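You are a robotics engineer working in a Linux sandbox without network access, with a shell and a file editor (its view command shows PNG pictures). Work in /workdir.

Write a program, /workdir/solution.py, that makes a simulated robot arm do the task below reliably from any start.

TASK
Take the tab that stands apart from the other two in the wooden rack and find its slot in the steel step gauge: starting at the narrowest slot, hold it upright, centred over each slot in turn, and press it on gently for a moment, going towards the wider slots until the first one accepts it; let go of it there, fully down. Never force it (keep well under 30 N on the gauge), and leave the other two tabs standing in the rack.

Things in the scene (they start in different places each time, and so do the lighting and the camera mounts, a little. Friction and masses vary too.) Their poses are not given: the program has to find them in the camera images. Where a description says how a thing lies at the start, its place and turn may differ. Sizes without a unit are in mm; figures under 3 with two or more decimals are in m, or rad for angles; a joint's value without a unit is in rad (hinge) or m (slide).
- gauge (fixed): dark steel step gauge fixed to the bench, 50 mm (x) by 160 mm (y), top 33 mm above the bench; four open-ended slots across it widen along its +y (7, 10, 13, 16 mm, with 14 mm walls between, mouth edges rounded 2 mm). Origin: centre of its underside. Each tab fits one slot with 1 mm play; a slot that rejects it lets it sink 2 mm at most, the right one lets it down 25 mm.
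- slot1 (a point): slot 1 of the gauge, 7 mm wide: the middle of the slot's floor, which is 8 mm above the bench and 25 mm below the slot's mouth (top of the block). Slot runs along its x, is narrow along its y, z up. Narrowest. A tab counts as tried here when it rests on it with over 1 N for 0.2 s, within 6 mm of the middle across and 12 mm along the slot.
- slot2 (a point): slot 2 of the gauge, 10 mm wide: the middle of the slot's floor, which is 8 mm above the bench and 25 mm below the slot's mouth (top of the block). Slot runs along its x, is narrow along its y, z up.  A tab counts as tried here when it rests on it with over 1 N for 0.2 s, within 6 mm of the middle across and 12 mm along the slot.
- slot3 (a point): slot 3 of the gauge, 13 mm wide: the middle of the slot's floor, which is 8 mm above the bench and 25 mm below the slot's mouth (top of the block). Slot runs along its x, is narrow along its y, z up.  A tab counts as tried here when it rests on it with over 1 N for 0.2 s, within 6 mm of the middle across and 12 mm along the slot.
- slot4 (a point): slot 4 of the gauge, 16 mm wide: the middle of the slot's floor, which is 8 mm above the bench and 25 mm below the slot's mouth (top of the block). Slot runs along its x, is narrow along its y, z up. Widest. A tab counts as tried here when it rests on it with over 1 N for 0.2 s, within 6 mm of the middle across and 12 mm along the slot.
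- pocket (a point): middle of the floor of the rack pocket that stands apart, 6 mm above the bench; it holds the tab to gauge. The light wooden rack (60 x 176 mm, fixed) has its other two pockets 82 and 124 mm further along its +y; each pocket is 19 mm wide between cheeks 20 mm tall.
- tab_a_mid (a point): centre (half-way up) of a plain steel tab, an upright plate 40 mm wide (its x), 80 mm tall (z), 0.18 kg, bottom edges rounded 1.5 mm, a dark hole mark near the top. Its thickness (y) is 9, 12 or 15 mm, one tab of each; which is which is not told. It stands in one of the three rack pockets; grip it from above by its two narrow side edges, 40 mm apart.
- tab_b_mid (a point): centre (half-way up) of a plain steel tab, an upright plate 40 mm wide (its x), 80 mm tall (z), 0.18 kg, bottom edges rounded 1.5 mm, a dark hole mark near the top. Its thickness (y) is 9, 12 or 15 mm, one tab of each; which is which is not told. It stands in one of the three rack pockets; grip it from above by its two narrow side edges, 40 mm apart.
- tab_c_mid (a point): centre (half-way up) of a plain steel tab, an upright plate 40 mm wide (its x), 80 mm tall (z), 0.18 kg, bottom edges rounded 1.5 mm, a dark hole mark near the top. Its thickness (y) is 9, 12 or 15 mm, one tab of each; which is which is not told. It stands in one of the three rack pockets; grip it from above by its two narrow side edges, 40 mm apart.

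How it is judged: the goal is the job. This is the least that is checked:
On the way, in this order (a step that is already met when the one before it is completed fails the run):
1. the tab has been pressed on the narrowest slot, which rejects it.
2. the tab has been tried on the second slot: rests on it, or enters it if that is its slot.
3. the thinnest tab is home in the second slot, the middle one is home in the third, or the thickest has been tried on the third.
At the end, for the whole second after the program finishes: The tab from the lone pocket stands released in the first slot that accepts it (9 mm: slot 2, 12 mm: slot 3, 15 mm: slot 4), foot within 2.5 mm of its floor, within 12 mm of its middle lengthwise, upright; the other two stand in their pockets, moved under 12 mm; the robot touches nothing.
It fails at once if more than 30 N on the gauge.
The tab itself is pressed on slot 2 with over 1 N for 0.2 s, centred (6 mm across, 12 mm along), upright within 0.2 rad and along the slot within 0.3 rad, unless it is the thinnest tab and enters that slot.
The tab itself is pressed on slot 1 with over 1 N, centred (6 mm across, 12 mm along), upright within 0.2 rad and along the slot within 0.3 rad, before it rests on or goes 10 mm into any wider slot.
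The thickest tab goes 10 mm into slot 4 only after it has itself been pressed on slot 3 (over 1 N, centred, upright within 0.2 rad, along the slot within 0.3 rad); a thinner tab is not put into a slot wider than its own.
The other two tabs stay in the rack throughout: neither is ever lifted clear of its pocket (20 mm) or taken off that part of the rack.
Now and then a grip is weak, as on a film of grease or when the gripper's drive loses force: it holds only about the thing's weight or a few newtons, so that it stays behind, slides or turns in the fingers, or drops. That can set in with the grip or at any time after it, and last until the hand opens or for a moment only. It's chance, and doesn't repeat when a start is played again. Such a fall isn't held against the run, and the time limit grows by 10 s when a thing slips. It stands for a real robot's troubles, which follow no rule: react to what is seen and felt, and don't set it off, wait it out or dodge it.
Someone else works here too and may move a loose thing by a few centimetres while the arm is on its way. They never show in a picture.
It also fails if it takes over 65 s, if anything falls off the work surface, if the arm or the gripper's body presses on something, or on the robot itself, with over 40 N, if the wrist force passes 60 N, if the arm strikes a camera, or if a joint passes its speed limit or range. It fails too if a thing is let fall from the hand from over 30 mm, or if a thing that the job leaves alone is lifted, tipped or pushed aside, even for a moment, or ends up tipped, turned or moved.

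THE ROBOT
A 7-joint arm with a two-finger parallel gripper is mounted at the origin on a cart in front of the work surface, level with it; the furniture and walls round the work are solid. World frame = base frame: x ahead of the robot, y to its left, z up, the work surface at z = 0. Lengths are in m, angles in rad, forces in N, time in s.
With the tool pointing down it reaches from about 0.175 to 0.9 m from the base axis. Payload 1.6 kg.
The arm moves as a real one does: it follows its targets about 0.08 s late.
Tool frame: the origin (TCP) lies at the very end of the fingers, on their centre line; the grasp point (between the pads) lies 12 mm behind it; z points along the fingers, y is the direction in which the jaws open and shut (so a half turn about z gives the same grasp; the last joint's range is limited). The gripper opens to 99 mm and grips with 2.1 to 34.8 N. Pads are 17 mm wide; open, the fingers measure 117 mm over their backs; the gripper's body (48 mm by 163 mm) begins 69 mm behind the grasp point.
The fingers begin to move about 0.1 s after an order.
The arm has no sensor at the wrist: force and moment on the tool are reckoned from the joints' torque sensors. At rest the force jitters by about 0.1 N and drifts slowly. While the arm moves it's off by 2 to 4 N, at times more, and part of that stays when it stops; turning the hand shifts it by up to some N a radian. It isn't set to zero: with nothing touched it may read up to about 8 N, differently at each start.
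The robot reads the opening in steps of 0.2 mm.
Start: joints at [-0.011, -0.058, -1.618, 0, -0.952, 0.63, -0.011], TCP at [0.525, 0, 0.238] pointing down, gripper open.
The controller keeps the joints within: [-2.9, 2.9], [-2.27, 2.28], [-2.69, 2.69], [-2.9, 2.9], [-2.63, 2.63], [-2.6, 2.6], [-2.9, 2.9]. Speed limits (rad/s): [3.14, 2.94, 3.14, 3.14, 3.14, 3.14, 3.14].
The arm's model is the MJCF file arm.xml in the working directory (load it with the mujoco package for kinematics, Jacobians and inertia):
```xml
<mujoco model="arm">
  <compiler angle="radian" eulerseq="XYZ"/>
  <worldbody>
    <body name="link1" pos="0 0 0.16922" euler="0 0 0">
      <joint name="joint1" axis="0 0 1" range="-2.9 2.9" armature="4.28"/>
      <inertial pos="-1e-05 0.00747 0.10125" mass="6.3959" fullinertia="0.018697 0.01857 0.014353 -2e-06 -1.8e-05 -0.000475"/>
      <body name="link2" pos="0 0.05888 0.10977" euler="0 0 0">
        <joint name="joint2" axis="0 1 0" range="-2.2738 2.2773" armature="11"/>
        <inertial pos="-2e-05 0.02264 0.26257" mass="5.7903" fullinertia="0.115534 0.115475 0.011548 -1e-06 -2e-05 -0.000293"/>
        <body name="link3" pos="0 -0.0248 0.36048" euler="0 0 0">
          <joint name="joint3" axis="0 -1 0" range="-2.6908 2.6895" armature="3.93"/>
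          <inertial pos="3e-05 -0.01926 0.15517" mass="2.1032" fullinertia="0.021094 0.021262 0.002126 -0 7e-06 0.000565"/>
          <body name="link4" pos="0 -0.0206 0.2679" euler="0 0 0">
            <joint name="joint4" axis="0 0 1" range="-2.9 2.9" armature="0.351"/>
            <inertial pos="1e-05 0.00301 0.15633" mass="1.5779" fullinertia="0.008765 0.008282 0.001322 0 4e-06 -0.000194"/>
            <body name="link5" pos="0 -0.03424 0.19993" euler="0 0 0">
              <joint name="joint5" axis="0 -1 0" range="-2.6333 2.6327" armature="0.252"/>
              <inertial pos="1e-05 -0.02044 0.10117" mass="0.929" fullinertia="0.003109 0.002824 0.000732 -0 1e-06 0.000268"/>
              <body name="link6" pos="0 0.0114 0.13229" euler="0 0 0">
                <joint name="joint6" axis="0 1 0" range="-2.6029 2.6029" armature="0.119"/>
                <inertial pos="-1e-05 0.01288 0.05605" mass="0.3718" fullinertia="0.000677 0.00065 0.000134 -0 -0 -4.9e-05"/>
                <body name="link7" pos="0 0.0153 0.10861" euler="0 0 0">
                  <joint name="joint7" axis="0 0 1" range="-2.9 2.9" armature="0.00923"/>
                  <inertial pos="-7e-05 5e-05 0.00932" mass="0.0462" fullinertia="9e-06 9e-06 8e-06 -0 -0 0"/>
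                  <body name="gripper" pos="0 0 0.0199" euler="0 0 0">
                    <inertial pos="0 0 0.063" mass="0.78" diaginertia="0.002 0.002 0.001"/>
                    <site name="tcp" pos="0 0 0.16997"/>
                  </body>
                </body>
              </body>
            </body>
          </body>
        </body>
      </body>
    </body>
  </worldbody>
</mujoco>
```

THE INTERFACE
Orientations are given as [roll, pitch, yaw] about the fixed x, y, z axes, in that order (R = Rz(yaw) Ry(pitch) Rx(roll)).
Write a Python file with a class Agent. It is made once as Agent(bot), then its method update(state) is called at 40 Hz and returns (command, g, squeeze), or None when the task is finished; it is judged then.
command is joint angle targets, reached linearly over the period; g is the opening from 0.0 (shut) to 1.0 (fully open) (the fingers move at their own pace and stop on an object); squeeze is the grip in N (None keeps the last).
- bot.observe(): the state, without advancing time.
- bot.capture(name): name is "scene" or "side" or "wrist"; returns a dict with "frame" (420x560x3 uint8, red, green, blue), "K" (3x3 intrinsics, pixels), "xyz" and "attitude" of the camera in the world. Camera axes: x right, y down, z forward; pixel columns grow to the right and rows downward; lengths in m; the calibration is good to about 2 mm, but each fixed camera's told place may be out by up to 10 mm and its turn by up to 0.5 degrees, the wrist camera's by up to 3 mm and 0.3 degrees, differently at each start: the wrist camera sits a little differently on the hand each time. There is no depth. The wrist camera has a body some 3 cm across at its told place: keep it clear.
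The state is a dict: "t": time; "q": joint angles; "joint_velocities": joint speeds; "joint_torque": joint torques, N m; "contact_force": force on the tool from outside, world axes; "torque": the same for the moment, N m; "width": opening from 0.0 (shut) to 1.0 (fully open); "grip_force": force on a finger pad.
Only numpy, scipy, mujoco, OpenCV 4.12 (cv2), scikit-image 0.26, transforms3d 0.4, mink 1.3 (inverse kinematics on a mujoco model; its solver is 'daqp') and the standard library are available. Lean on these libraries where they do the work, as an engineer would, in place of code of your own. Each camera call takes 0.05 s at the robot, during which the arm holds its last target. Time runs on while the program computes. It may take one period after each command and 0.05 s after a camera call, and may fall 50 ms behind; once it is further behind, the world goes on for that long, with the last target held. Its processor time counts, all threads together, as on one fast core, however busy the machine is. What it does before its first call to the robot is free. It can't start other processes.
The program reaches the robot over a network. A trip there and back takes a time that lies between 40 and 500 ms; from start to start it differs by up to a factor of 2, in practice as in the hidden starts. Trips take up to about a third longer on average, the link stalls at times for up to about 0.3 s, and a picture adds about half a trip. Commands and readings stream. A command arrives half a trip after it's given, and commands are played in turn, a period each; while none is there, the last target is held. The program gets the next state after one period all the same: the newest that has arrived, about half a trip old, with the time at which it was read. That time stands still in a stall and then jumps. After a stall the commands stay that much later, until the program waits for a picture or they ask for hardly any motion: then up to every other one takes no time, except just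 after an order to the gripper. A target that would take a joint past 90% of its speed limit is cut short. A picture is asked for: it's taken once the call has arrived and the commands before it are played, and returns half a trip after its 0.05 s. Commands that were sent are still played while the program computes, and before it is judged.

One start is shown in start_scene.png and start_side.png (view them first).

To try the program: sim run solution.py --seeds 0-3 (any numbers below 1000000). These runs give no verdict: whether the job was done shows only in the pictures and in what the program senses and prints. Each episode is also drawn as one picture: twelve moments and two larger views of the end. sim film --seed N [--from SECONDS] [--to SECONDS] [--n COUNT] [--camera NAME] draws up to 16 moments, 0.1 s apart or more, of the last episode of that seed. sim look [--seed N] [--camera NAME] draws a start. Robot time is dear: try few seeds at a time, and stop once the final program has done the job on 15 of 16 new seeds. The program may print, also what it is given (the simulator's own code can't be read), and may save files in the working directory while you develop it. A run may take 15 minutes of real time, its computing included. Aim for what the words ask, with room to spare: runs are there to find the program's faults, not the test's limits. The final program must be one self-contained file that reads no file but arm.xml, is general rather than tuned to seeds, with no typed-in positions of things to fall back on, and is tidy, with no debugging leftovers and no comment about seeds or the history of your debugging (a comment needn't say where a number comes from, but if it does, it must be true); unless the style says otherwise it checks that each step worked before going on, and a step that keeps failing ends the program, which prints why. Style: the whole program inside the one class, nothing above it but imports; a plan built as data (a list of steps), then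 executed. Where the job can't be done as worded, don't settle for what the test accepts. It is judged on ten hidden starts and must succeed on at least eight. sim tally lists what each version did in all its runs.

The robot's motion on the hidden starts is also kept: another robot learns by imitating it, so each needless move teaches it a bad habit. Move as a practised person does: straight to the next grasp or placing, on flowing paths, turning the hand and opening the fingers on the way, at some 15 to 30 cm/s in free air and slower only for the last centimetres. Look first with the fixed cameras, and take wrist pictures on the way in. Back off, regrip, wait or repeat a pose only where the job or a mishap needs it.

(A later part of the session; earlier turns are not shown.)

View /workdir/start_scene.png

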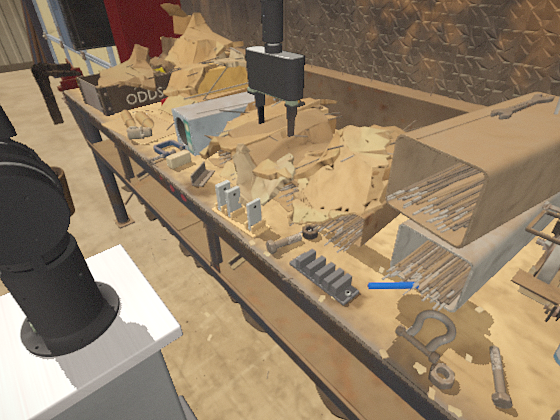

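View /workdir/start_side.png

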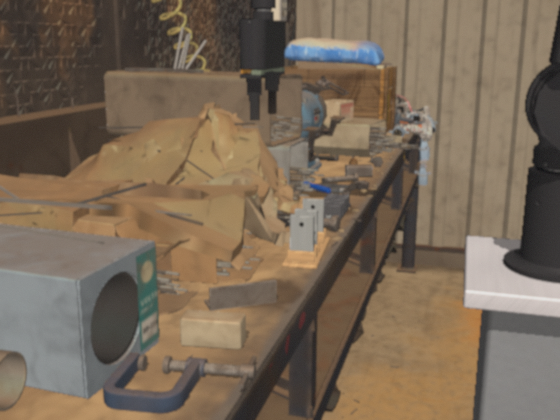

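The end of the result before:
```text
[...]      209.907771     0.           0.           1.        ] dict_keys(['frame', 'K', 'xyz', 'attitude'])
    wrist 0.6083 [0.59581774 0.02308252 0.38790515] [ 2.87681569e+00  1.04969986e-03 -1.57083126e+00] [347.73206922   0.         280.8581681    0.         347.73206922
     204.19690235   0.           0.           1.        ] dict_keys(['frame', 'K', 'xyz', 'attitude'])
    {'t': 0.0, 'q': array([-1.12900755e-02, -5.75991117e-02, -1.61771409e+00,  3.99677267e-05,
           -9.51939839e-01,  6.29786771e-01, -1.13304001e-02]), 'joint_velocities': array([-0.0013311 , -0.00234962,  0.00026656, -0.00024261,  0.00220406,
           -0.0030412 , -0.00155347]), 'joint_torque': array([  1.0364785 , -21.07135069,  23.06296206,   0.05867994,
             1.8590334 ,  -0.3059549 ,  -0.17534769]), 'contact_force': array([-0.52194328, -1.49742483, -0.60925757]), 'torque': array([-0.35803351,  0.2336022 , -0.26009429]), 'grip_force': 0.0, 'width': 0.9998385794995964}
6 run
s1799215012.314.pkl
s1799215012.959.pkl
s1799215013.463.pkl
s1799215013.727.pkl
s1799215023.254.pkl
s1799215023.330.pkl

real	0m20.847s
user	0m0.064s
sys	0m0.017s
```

```bash
cd /workdir; cat > util.py <<'E'
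import numpy as np, cv2, pickle, glob, mujoco
from transforms3d.euler import euler2mat
def load(pat='data/s*.pkl'): return [pickle.load(open(f,'rb')) for f in sorted(glob.glob(pat))]
def proj(c,P):
    R=euler2mat(*c['attitude']); p=(np.atleast_2d(P)-c['xyz'])@R; u=p@np.array(c['K']).T; return u[:,:2]/u[:,2:]
def back(c,uv,z):
    R=euler2mat(*c['attitude']); d=R@np.linalg.solve(c['K'],[*uv,1]); return c['xyz']+d*(z-c['xyz'][2])/d[2]
def save(n,im): cv2.imwrite(n,im[...,::-1])
E
cat > v.py <<'E'
from util import *
D=load()
save('pics/a.png',np.vstack([np.hstack([cv2.resize(d['scene']['frame'][140:330,180:400],None,fx=3,fy=3,interpolation=cv2.INTER_CUBIC) for d in D[i:i+3]]) for i in (0,3)]))
save('pics/b.png',np.vstack([np.hstack([cv2.resize(d['side']['frame'][150:300,230:400],None,fx=3.5,fy=3.5,interpolation=cv2.INTER_CUBIC) for d in D[i:i+3]]) for i in (0,3)]))
save('pics/c.png',np.vstack([np.hstack([d['wrist']['frame'] for d in D[i:i+3]]) for i in (0,3)]))
m=mujoco.MjModel.from_xml_path('arm.xml');da=mujoco.MjData(m);da.qpos[:]=D[0]['st']['q'];mujoco.mj_forward(m,da)
R=da.site_xmat[0].reshape(3,3);p=da.site_xpos[0];print(R,p)
c=D[0]['wrist'];print(R.T@(c['xyz']-p),R.T@euler2mat(*c['attitude']))
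c=D[0]['scene'];print(c['xyz'],back(c,(325,280),.02),back(c,(240,222),0.0))
E
python v.py
```

View /workdir/pics/a.png

View /workdir/pics/b.png

View /workdir/pics/c.png

```text
[[-9.99999954e-01 -1.01210035e-05 -3.01670885e-04]
 [-1.01376065e-05  9.99999998e-01  5.50354493e-05]
 [ 3.01670327e-04  5.50385050e-05 -9.99999953e-01]] [5.24886964e-01 3.13352008e-05 2.38448984e-01]
[-0.07088911  0.02305387 -0.14947678] [[ 4.45147361e-05  9.65229779e-01  2.61402892e-01]
 [-9.99999505e-01 -2.16942529e-04  9.71351548e-04]
 [ 9.94286844e-04 -2.61402806e-01  9.65229291e-01]]
[ 0.06026779 -0.59918646  0.55560821] [ 0.43401293 -0.27858972  0.02      ] [0.41819456 0.01332382 0.        ]
```

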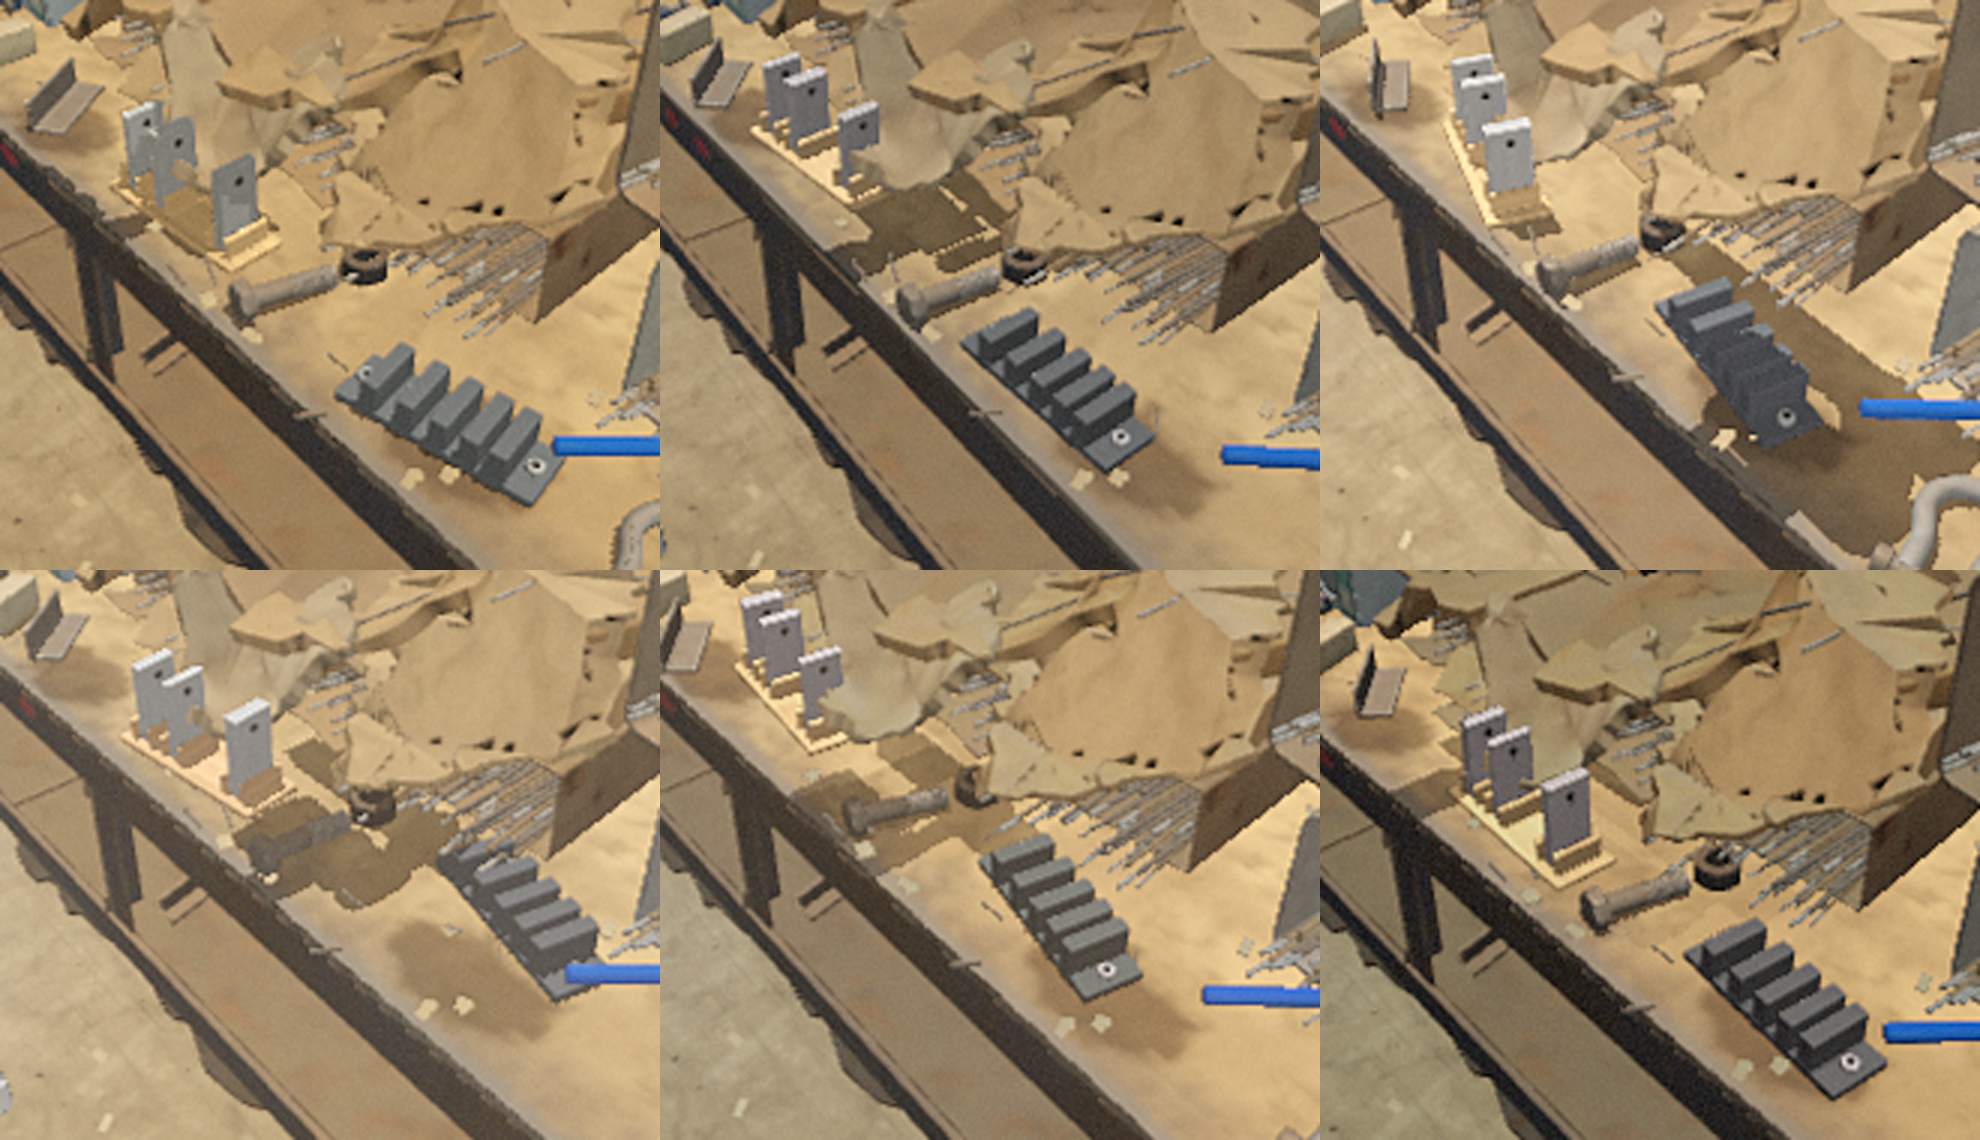

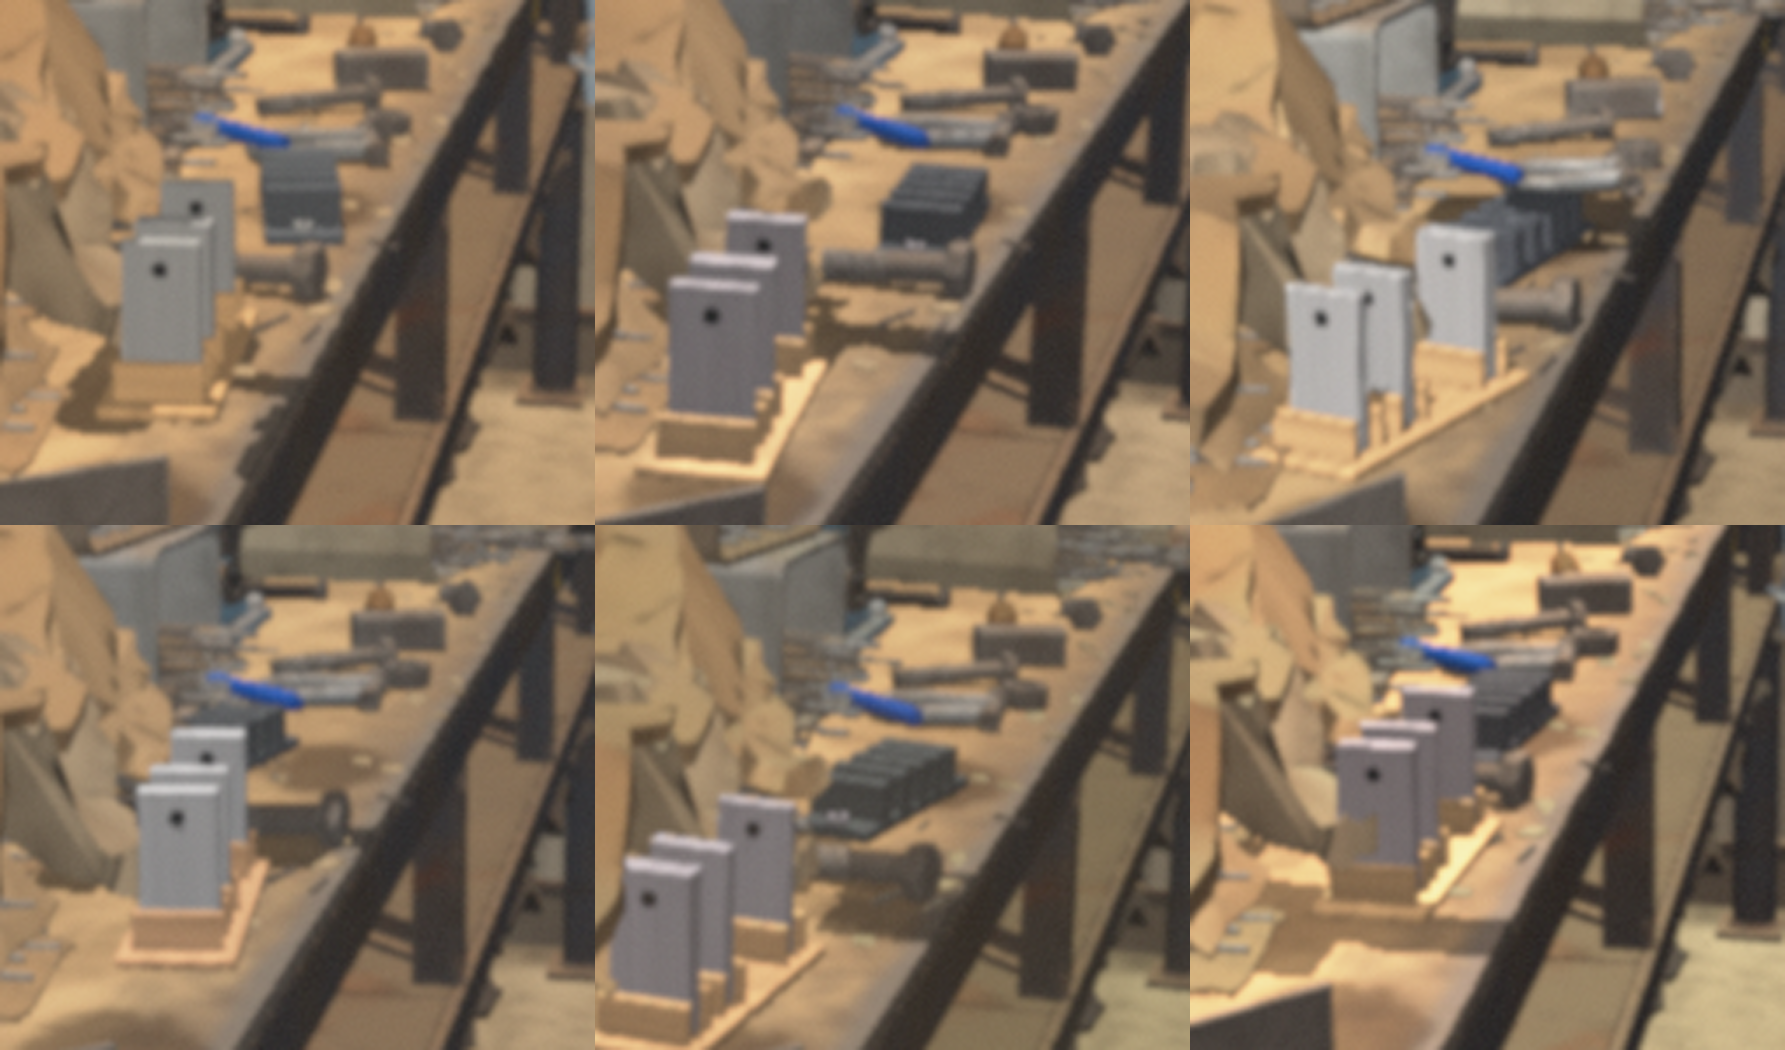

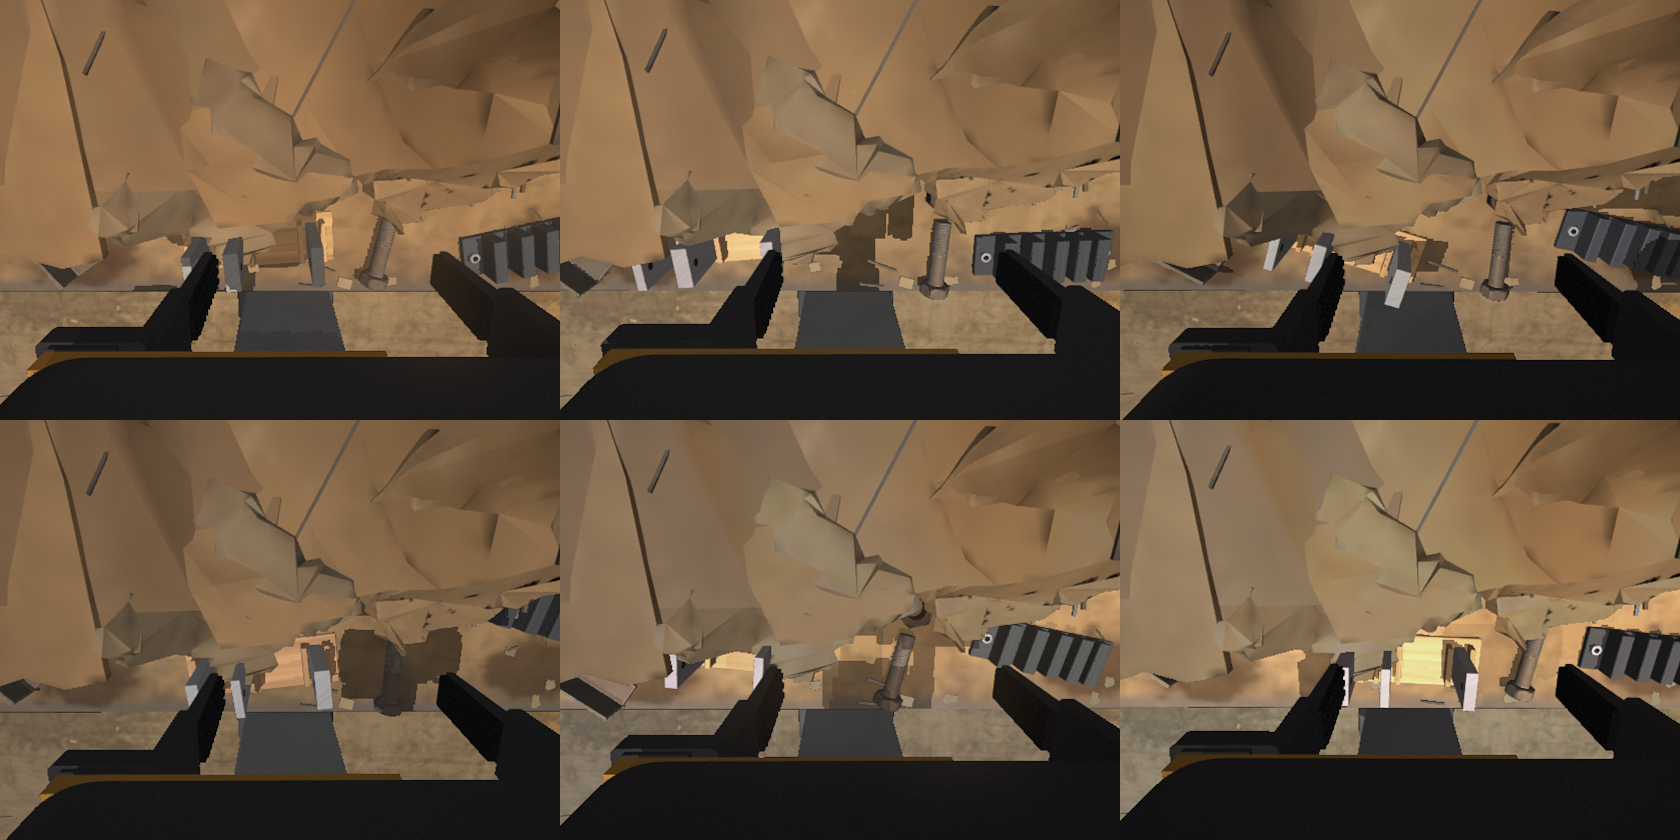

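```bash
cd /workdir; cat > v.py <<'E'
from util import *
D=load()
def f(im):
    g=cv2.GaussianBlur(im.astype(np.float32),(0,0),.7)+4
    s=(g[...,0]-g[...,2])/(g[...,0]+g[...,2])
    return np.clip(255*(0.3-s)/.4,0,255).astype(np.uint8)
cv2.imwrite('pics/a.png',np.vstack([np.hstack([f(d[c]['frame']) for d in D[i:i+3]]) for c in('scene','side') for i in (0,3)]))
save('pics/b.png',cv2.resize(D[1]['wrist']['frame'],None,fx=3,fy=3,interpolation=cv2.INTER_NEAREST))
E
python v.py
```

View /workdir/pics/a.png

View /workdir/pics/b.png

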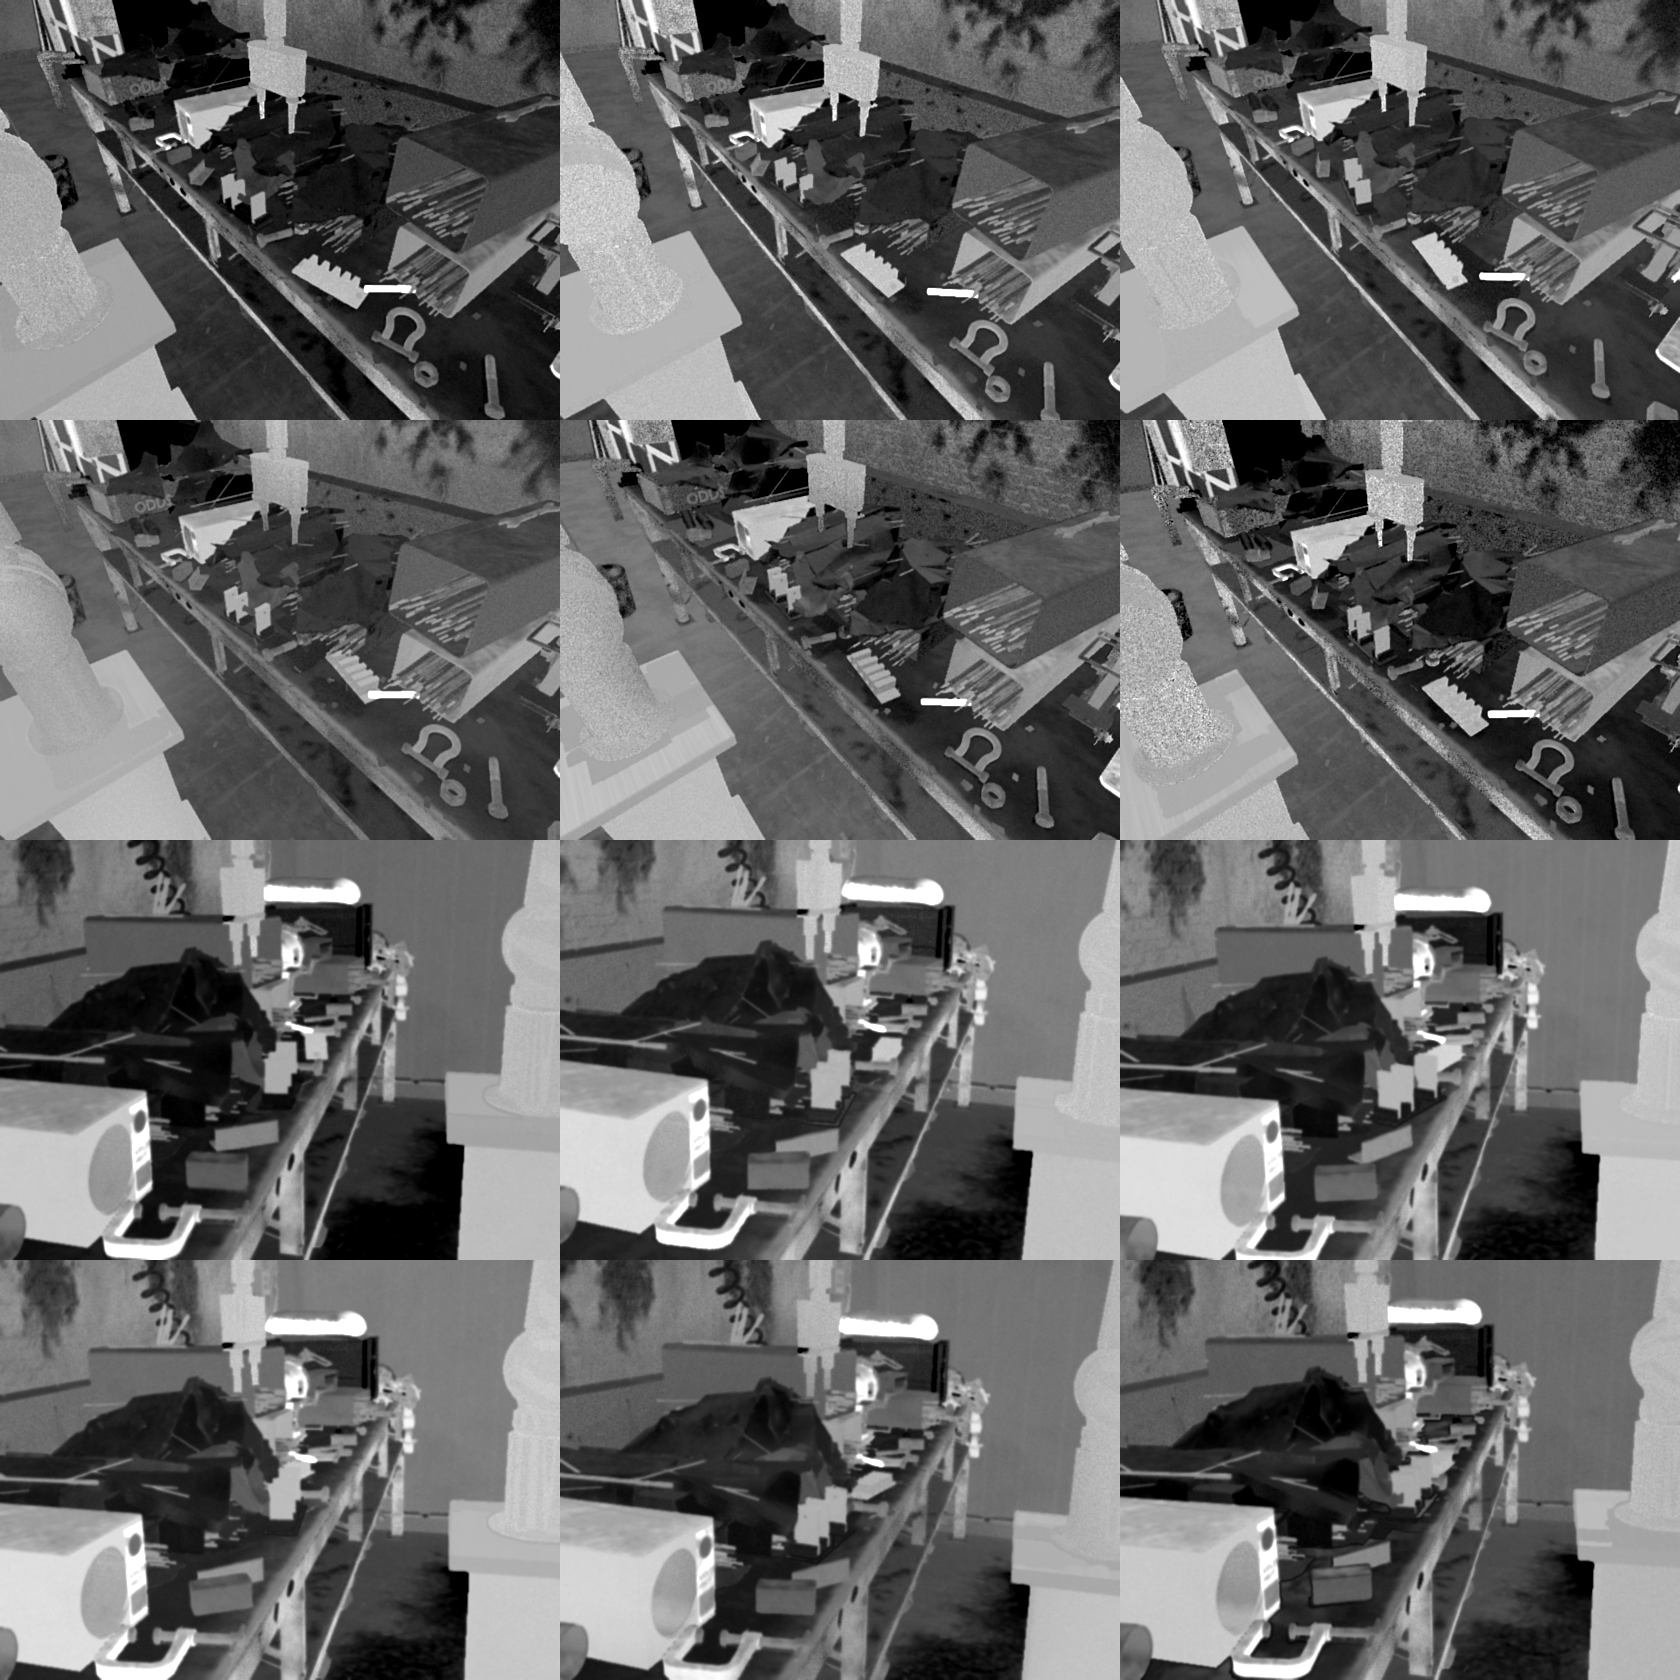

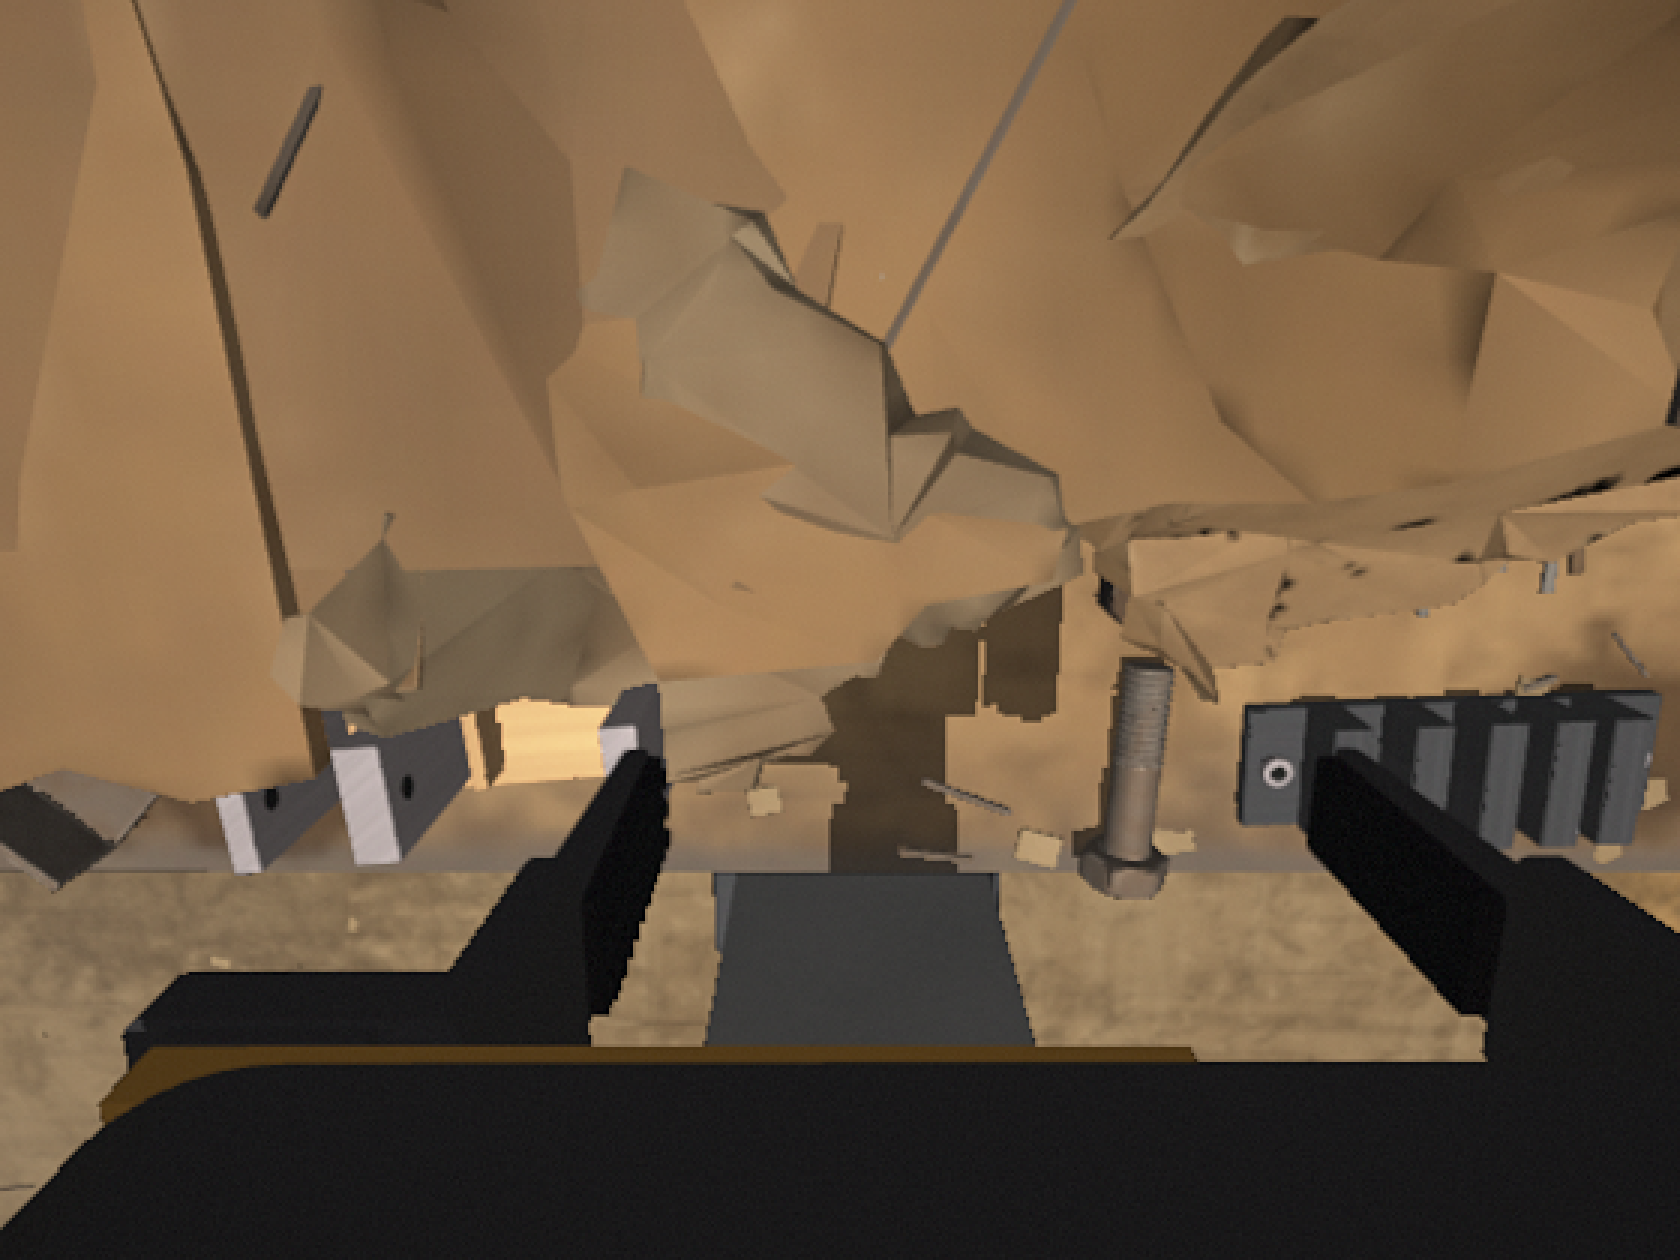

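```bash
cd /workdir; cat > coarse.py <<'E'
from util import *
import itertools,time
cv2.setNumThreads(1)
CORN=np.array(list(itertools.product((0,1),repeat=3)))
def box(x,y,z): return np.array([[x[0],y[0],z[0]],[x[1],y[1],z[1]]])*1e-3
walls=[(-58,-44),(-37,-23),(-13,1),(14,28),(44,58)]
G=np.array([box((-25,25),(-80,80),(0,8))]+[box((-25,25),w,(8,33)) for w in walls])
RK=np.array([box((-20,20),(y-6,y+6),(24,86)) for y in (0,82,124)])
def steel(im):
    g=cv2.GaussianBlur(im.astype(np.float32),(0,0),.7)+4
    s=(g[...,0]-g[...,2])/(g[...,0]+g[...,2])
    return np.clip((0.15-s)/.12,0,1)*np.clip((s+.25)/.1,0,1)
def corners(B): return B[:,CORN,np.arange(3)]
def place(P,x,y,a):
    c,s=np.cos(a),np.sin(a); return P@np.array([[c,s,0],[-s,c,0],[0,0,1]])+[x,y,0]
def match(c,S,B,x,y,a,reach):
    P=place(corners(B),x,y,a); uv=proj(c,P.reshape(-1,3)).reshape(-1,8,2)
    mid=P.mean((0,1)); 
    lo=np.floor(uv.min((0,1))).astype(int)-6; hi=np.ceil(uv.max((0,1))).astype(int)+7
    r=int(reach*c['K'][0][0]/np.linalg.norm(mid-c['xyz']))+1
    wl=np.maximum(lo-r,0); wh=np.minimum(hi+r,S.shape[::-1])
    if np.any(wh-wl<hi-lo): return -1,x,y,a
    T=np.zeros((hi-lo)[::-1],np.uint8)
    for p in uv: cv2.fillConvexPoly(T,cv2.convexHull(((p-lo)*16).astype(np.int32)),255,cv2.LINE_8,4)
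    M=cv2.matchTemplate(S[wl[1]:wh[1],wl[0]:wh[0]],T,cv2.TM_CCOEFF_NORMED)
    _,v,_,at=cv2.minMaxLoc(M)
    d=back(c,proj(c,mid)[0]+wl+at-lo,mid[2])-mid
    return v,x+d[0],y+d[1],a
def find(c,B,turn):
    S=(255*steel(c['frame'])).astype(np.uint8)
    R=[match(c,S,B,x,y,a,.1) for x in np.arange(.3,.8,.2) for y in np.arange(-.5,.51,.2) for a in np.arange(0,turn,np.pi/9)]
    R.sort(reverse=True); seeds=[]
    for r in R:
        if all(np.hypot(r[1]-s[1],r[2]-s[2])>.04 or abs(np.sin((r[3]-s[3])/2))>.3 for s in seeds): seeds.append(r)
        if len(seeds)==6: break
    out=[max(match(c,S,B,x,y,a+d+f,.025) for d in np.arange(-.3,.31,.06) for f in np.arange(0,6.2,turn)) for _,x,y,a in seeds]
    return sorted(out,reverse=True)
if __name__=='__main__':
  ims=[]
  for d in load():
    c=d['scene']; im=cv2.resize(c['frame'],None,fx=3,fy=3)
    for B,turn in((G,np.pi),(RK,2*np.pi)):
        t=time.time(); o=find(c,B,turn); print(round(time.time()-t,2),np.round(o[:3],3).tolist())
        for p in corners(B): cv2.polylines(im,[cv2.convexHull(((proj(c,place(p,*o[0][1:]))+.5)*3).astype(np.int32))],True,(255,0,0))
    ims.append(im[420:990,540:1200])
  save('pics/a.png',np.vstack([np.hstack(ims[i:i+3]) for i in(0,3)]))
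E
python coarse.py
```

View /workdir/pics/a.png

```text
0.29 [[0.807, 0.451, -0.278, 0.229], [0.652, 0.482, 0.152, 2.673], [0.623, 0.782, -0.469, 1.516]]
0.33 [[0.828, 0.453, -0.02, 0.06], [0.77, 0.295, 0.789, -0.12], [0.685, 0.646, -0.482, 4.658]]
0.24 [[0.762, 0.432, -0.217, 0.06], [0.7, 0.475, 0.254, 2.613], [0.676, 0.484, 0.227, 0.12]]
0.35 [[0.786, 0.451, 0.085, 0.06], [0.781, 0.286, 0.773, -0.06], [0.693, 0.646, -0.479, 4.718]]
0.27 [[0.837, 0.447, -0.236, -0.24], [0.813, 0.447, -0.238, 6.054], [0.734, 0.478, 0.146, 5.934]]
0.33 [[0.903, 0.427, 0.035, 5.934], [0.855, 0.469, 0.151, 2.793], [0.696, 0.635, -0.476, 4.718]]
0.28 [[0.852, 0.512, -0.273, 5.994], [0.847, 0.512, -0.273, -0.24], [0.691, 0.477, 0.162, 2.673]]
0.28 [[0.875, 0.458, -0.011, 0.12], [0.699, 0.785, -0.49, 1.516], [0.695, 0.657, -0.483, 4.658]]
0.23 [[0.786, 0.459, -0.206, -0.24], [0.774, 0.46, -0.209, 2.913], [0.73, 0.501, 0.248, 3.082]]
0.31 [[0.853, 0.454, 0.106, -0.12], [0.82, 0.449, 0.107, 6.114], [0.74, 0.472, 0.227, 2.962]]
0.28 [[0.796, 0.456, -0.269, 6.114], [0.788, 0.458, -0.268, -0.12], [0.66, 0.798, -0.458, 4.538]]
0.36 [[0.858, 0.442, -0.043, -0.06], [0.688, 0.448, 0.078, 3.082], [0.642, 0.81, -0.482, 1.396]]
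```

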